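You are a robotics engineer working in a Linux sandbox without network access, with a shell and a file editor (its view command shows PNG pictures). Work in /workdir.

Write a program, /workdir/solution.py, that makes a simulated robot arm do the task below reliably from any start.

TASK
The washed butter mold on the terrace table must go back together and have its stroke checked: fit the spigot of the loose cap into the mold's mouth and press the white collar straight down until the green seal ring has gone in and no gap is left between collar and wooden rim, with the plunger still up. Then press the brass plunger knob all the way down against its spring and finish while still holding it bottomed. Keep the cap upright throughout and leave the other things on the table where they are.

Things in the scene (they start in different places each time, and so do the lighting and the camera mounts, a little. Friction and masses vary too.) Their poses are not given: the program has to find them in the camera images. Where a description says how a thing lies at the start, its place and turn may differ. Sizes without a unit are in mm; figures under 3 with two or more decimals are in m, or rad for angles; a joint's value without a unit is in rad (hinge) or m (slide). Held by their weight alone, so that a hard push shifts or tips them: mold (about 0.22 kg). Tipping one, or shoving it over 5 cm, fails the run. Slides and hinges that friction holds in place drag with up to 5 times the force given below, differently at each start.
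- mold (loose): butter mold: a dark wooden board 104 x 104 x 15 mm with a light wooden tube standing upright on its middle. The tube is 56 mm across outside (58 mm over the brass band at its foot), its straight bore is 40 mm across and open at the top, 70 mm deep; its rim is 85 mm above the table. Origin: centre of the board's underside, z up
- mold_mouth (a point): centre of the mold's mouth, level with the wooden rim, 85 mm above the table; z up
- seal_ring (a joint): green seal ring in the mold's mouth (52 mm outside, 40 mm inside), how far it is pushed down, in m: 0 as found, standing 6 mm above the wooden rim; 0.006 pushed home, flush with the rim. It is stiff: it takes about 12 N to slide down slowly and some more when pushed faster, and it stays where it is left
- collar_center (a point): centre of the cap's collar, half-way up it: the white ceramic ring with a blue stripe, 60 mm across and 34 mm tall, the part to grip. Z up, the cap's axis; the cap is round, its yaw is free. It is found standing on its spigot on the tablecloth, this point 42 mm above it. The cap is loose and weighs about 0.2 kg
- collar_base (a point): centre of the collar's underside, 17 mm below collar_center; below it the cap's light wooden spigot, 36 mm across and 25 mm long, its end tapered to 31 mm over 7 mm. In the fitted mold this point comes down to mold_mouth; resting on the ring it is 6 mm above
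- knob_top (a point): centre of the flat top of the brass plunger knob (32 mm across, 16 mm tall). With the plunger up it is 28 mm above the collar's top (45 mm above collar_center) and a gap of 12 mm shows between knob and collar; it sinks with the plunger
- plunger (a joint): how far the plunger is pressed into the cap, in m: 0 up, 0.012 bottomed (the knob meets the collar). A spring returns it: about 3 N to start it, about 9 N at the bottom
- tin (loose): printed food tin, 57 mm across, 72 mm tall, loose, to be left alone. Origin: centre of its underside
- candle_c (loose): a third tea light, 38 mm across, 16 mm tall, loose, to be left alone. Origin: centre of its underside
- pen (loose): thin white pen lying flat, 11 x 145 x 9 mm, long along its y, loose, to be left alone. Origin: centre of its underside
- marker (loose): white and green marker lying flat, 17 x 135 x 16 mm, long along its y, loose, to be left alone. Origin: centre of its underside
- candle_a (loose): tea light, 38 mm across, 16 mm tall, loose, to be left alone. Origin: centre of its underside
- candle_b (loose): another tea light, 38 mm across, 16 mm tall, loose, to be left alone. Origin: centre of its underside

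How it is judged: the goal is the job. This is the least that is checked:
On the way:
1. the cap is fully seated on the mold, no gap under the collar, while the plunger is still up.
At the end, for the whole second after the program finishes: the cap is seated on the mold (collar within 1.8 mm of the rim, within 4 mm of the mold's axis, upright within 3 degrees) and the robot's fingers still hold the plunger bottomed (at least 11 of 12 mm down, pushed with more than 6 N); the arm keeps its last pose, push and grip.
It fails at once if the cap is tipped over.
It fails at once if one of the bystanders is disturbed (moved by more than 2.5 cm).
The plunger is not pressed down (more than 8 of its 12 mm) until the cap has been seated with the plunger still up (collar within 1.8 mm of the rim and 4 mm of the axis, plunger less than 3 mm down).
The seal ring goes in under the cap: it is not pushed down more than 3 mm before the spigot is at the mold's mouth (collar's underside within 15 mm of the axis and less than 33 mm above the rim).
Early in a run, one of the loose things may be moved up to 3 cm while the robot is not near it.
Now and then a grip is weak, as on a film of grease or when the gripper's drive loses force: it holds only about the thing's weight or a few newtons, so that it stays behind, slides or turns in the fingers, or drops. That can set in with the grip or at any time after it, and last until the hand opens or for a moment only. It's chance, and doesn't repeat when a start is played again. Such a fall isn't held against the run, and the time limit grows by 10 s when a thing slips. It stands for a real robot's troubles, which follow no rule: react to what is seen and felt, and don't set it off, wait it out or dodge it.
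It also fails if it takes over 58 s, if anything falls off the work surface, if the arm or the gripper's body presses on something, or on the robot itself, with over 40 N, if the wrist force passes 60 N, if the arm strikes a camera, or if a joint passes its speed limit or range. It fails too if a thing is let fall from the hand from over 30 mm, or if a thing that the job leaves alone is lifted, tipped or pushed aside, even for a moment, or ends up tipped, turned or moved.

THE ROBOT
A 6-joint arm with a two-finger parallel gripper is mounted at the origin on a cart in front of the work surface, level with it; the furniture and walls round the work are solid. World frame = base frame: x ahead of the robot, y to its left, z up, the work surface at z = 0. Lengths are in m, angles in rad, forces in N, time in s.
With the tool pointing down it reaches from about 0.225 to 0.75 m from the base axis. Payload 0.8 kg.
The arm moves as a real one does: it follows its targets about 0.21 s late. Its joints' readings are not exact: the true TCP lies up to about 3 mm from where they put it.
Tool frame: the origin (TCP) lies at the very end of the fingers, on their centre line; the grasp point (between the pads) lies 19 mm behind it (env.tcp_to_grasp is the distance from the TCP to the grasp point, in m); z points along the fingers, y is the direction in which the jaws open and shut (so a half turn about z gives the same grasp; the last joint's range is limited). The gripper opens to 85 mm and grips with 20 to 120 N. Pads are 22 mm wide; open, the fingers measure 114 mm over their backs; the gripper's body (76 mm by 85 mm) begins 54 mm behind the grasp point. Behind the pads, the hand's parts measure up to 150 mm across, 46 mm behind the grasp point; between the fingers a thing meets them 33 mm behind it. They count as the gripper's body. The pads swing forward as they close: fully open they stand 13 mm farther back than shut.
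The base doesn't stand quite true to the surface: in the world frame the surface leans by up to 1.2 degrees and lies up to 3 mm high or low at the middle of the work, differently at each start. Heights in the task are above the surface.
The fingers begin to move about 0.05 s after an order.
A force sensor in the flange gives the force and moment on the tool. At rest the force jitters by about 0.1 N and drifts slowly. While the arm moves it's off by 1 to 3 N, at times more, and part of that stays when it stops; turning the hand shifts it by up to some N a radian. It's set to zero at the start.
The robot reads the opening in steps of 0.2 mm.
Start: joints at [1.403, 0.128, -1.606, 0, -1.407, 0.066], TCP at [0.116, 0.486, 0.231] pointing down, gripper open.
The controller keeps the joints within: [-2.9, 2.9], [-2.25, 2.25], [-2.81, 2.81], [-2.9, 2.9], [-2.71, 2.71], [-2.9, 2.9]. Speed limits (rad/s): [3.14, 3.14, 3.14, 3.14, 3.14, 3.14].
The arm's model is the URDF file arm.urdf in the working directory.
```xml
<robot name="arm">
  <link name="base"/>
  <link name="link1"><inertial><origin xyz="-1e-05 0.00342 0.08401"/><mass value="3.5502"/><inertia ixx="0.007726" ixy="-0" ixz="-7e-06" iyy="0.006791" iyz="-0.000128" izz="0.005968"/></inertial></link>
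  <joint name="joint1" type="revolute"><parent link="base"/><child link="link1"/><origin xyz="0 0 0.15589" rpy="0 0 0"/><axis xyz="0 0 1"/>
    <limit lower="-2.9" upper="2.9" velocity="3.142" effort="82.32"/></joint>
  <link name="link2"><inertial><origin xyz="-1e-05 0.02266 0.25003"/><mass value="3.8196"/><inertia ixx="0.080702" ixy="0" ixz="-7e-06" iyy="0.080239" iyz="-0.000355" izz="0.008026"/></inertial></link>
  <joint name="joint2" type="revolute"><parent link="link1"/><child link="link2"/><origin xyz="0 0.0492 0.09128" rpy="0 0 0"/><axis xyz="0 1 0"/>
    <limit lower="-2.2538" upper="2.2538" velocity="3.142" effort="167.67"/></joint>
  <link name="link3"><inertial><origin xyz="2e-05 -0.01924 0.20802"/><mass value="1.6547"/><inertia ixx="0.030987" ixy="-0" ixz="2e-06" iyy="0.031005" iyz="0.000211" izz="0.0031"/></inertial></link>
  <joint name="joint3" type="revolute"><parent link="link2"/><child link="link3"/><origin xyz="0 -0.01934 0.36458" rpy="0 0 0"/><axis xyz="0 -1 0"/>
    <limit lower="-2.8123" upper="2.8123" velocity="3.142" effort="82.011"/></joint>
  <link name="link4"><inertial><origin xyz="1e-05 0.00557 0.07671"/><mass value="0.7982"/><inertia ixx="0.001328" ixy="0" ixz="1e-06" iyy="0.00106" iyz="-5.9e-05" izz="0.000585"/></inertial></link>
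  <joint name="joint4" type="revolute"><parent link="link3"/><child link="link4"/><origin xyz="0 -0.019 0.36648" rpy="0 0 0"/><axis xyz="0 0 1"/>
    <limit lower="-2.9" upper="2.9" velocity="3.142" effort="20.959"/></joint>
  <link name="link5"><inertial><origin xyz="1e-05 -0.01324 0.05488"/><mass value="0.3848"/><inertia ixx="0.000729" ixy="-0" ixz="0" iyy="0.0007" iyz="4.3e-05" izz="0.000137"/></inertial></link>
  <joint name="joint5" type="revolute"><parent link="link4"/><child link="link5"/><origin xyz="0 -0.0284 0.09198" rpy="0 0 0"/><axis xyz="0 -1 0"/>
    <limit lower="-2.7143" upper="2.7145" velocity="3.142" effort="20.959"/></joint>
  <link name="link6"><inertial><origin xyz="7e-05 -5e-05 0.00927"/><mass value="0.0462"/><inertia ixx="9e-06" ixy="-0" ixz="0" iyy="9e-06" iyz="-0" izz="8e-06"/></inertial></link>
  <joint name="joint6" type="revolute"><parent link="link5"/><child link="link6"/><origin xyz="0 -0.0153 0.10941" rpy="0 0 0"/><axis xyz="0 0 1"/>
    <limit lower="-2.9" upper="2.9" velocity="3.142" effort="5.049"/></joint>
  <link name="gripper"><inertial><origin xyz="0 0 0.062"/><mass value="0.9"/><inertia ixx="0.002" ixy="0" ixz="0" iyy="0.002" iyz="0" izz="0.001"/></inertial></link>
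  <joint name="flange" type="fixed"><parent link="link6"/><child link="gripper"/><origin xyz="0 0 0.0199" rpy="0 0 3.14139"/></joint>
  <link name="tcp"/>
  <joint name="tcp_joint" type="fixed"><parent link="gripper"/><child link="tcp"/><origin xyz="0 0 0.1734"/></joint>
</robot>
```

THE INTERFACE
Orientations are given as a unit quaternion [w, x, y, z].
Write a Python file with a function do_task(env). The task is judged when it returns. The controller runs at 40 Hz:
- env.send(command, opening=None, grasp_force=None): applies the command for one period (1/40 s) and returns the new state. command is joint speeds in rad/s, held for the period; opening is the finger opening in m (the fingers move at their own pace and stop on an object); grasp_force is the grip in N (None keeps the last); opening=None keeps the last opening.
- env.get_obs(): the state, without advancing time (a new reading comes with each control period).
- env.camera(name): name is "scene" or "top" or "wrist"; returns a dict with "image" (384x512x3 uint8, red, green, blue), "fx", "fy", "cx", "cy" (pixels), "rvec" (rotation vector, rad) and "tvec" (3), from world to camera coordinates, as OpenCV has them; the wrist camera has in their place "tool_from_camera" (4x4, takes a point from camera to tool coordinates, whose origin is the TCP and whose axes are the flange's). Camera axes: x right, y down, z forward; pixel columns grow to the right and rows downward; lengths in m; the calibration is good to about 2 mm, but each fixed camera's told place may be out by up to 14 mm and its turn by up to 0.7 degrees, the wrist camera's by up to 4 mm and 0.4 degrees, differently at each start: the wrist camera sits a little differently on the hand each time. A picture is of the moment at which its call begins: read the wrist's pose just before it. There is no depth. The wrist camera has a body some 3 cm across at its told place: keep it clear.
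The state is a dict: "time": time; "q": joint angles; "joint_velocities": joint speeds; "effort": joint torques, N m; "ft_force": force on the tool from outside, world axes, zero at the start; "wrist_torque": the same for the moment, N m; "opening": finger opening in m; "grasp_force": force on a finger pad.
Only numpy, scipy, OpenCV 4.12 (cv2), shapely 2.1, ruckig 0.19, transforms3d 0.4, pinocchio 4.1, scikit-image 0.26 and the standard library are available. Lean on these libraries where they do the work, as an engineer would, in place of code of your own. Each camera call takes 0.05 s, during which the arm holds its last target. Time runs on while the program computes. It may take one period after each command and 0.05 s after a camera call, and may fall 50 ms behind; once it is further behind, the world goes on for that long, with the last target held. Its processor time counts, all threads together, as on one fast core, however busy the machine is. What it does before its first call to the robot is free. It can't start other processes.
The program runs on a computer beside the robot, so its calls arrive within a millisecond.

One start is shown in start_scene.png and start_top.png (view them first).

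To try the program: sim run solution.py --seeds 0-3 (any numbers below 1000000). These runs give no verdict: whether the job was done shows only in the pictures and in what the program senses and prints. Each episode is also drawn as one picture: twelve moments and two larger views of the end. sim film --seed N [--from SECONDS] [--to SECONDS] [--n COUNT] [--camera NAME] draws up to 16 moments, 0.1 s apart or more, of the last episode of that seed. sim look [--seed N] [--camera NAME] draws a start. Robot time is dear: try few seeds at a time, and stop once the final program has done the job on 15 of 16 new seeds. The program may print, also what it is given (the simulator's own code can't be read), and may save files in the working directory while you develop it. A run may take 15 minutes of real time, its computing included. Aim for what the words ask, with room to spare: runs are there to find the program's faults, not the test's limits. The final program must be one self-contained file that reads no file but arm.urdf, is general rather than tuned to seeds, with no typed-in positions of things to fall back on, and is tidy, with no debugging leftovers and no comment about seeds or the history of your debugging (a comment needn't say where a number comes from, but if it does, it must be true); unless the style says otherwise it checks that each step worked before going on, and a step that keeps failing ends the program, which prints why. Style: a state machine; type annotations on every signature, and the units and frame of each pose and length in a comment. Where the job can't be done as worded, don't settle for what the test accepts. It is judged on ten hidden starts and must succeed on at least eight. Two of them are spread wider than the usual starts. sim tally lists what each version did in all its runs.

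View /workdir/start_scene.png

View /workdir/start_top.png

```bash
cd /workdir; ls -la; sim --help; cat arm.urdf | head -5; nproc; python -V
```

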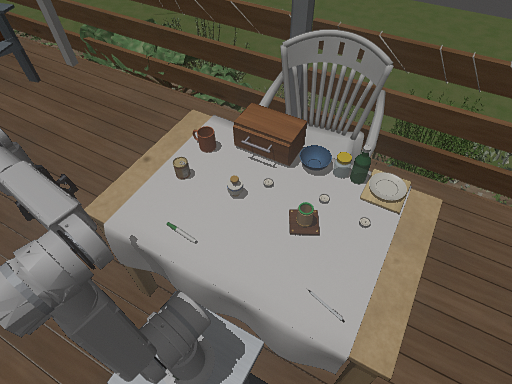

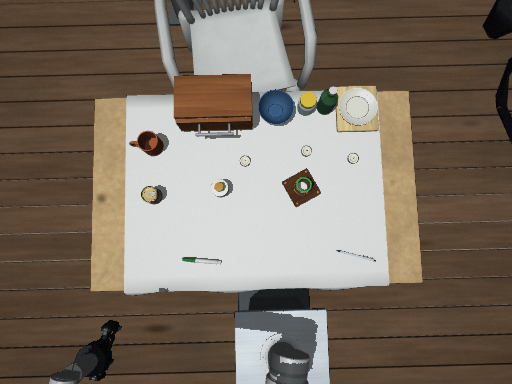

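```text
total 568
drwxr-xr-x  3 agent agent   4096 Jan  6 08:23 .
drwxr-xr-x 23 root  root    4096 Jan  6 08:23 ..
-rw-r--r--  1 agent agent   3029 Jan  1  1970 arm.urdf
drwxr-xr-x  2 agent agent   4096 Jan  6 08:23 pics
-rw-r--r--  1 agent agent 301992 Jan  1  1970 start_scene.png
-rw-r--r--  1 agent agent 260197 Jan  1  1970 start_top.png
usage: sim [-h] {run,look,film,tally} ...

positional arguments:
  {run,look,film,tally}

options:
  -h, --help            show this help message and exit
<robot name="arm">
  <link name="base"/>
  <link name="link1"><inertial><origin xyz="-1e-05 0.00342 0.08401"/><mass value="3.5502"/><inertia ixx="0.007726" ixy="-0" ixz="-7e-06" iyy="0.006791" iyz="-0.000128" izz="0.005968"/></inertial></link>
  <joint name="joint1" type="revolute"><parent link="base"/><child link="link1"/><origin xyz="0 0 0.15589" rpy="0 0 0"/><axis xyz="0 0 1"/>
    <limit lower="-2.9" upper="2.9" velocity="3.142" effort="82.32"/></joint>
4
Python 3.13.15
```

```bash
cd /workdir; for c in run look film tally; do sim $c --help; done; ls pics; for s in 1 2 3 4 5 6; do sim look --seed $s --camera top; done; sim look --seed 1 --camera wrist; python -c "import cv2,pinocchio,ruckig;print('ok')"; python -c "import matplotlib"
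```

```text
usage: sim run [-h] [--seeds SEEDS] [--film] program

positional arguments:
  program

options:
  -h, --help     show this help message and exit
  --seeds SEEDS
  --film
usage: sim look [-h] [--seed SEED] [--camera CAMERA]

options:
  -h, --help       show this help message and exit
  --seed SEED
  --camera CAMERA
usage: sim film [-h] [--seed SEED] [--from START] [--to STOP] [--n N]
                [--camera CAMERA]

options:
  -h, --help       show this help message and exit
  --seed SEED
  --from START
  --to STOP
  --n N
  --camera CAMERA
usage: sim tally [-h] [program]

positional arguments:
  program

options:
  -h, --help  show this help message and exit
picture: /workdir/pics/look_1.png
picture: /workdir/pics/look_2.png
picture: /workdir/pics/look_3.png
picture: /workdir/pics/look_4.png
picture: /workdir/pics/look_5.png
picture: /workdir/pics/look_6.png
picture: /workdir/pics/look_7.png
ok
Traceback (most recent call last):
  File "<string>", line 1, in <module>
    import matplotlib
ModuleNotFoundError: No module named 'matplotlib'
```

```bash
cd /workdir; python -c "
import cv2,numpy as np
I=[cv2.imread(f'pics/look_{i}.png') for i in range(1,8)]
print([i.shape for i in I])
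cv2.imwrite('m.png',np.vstack([np.hstack(I[:3]),np.hstack(I[3:6])]))"
```

View /workdir/m.png

View /workdir/pics/look_7.png

```text
[(384, 512, 3), (384, 512, 3), (384, 512, 3), (384, 512, 3), (384, 512, 3), (384, 512, 3), (384, 512, 3)]
```

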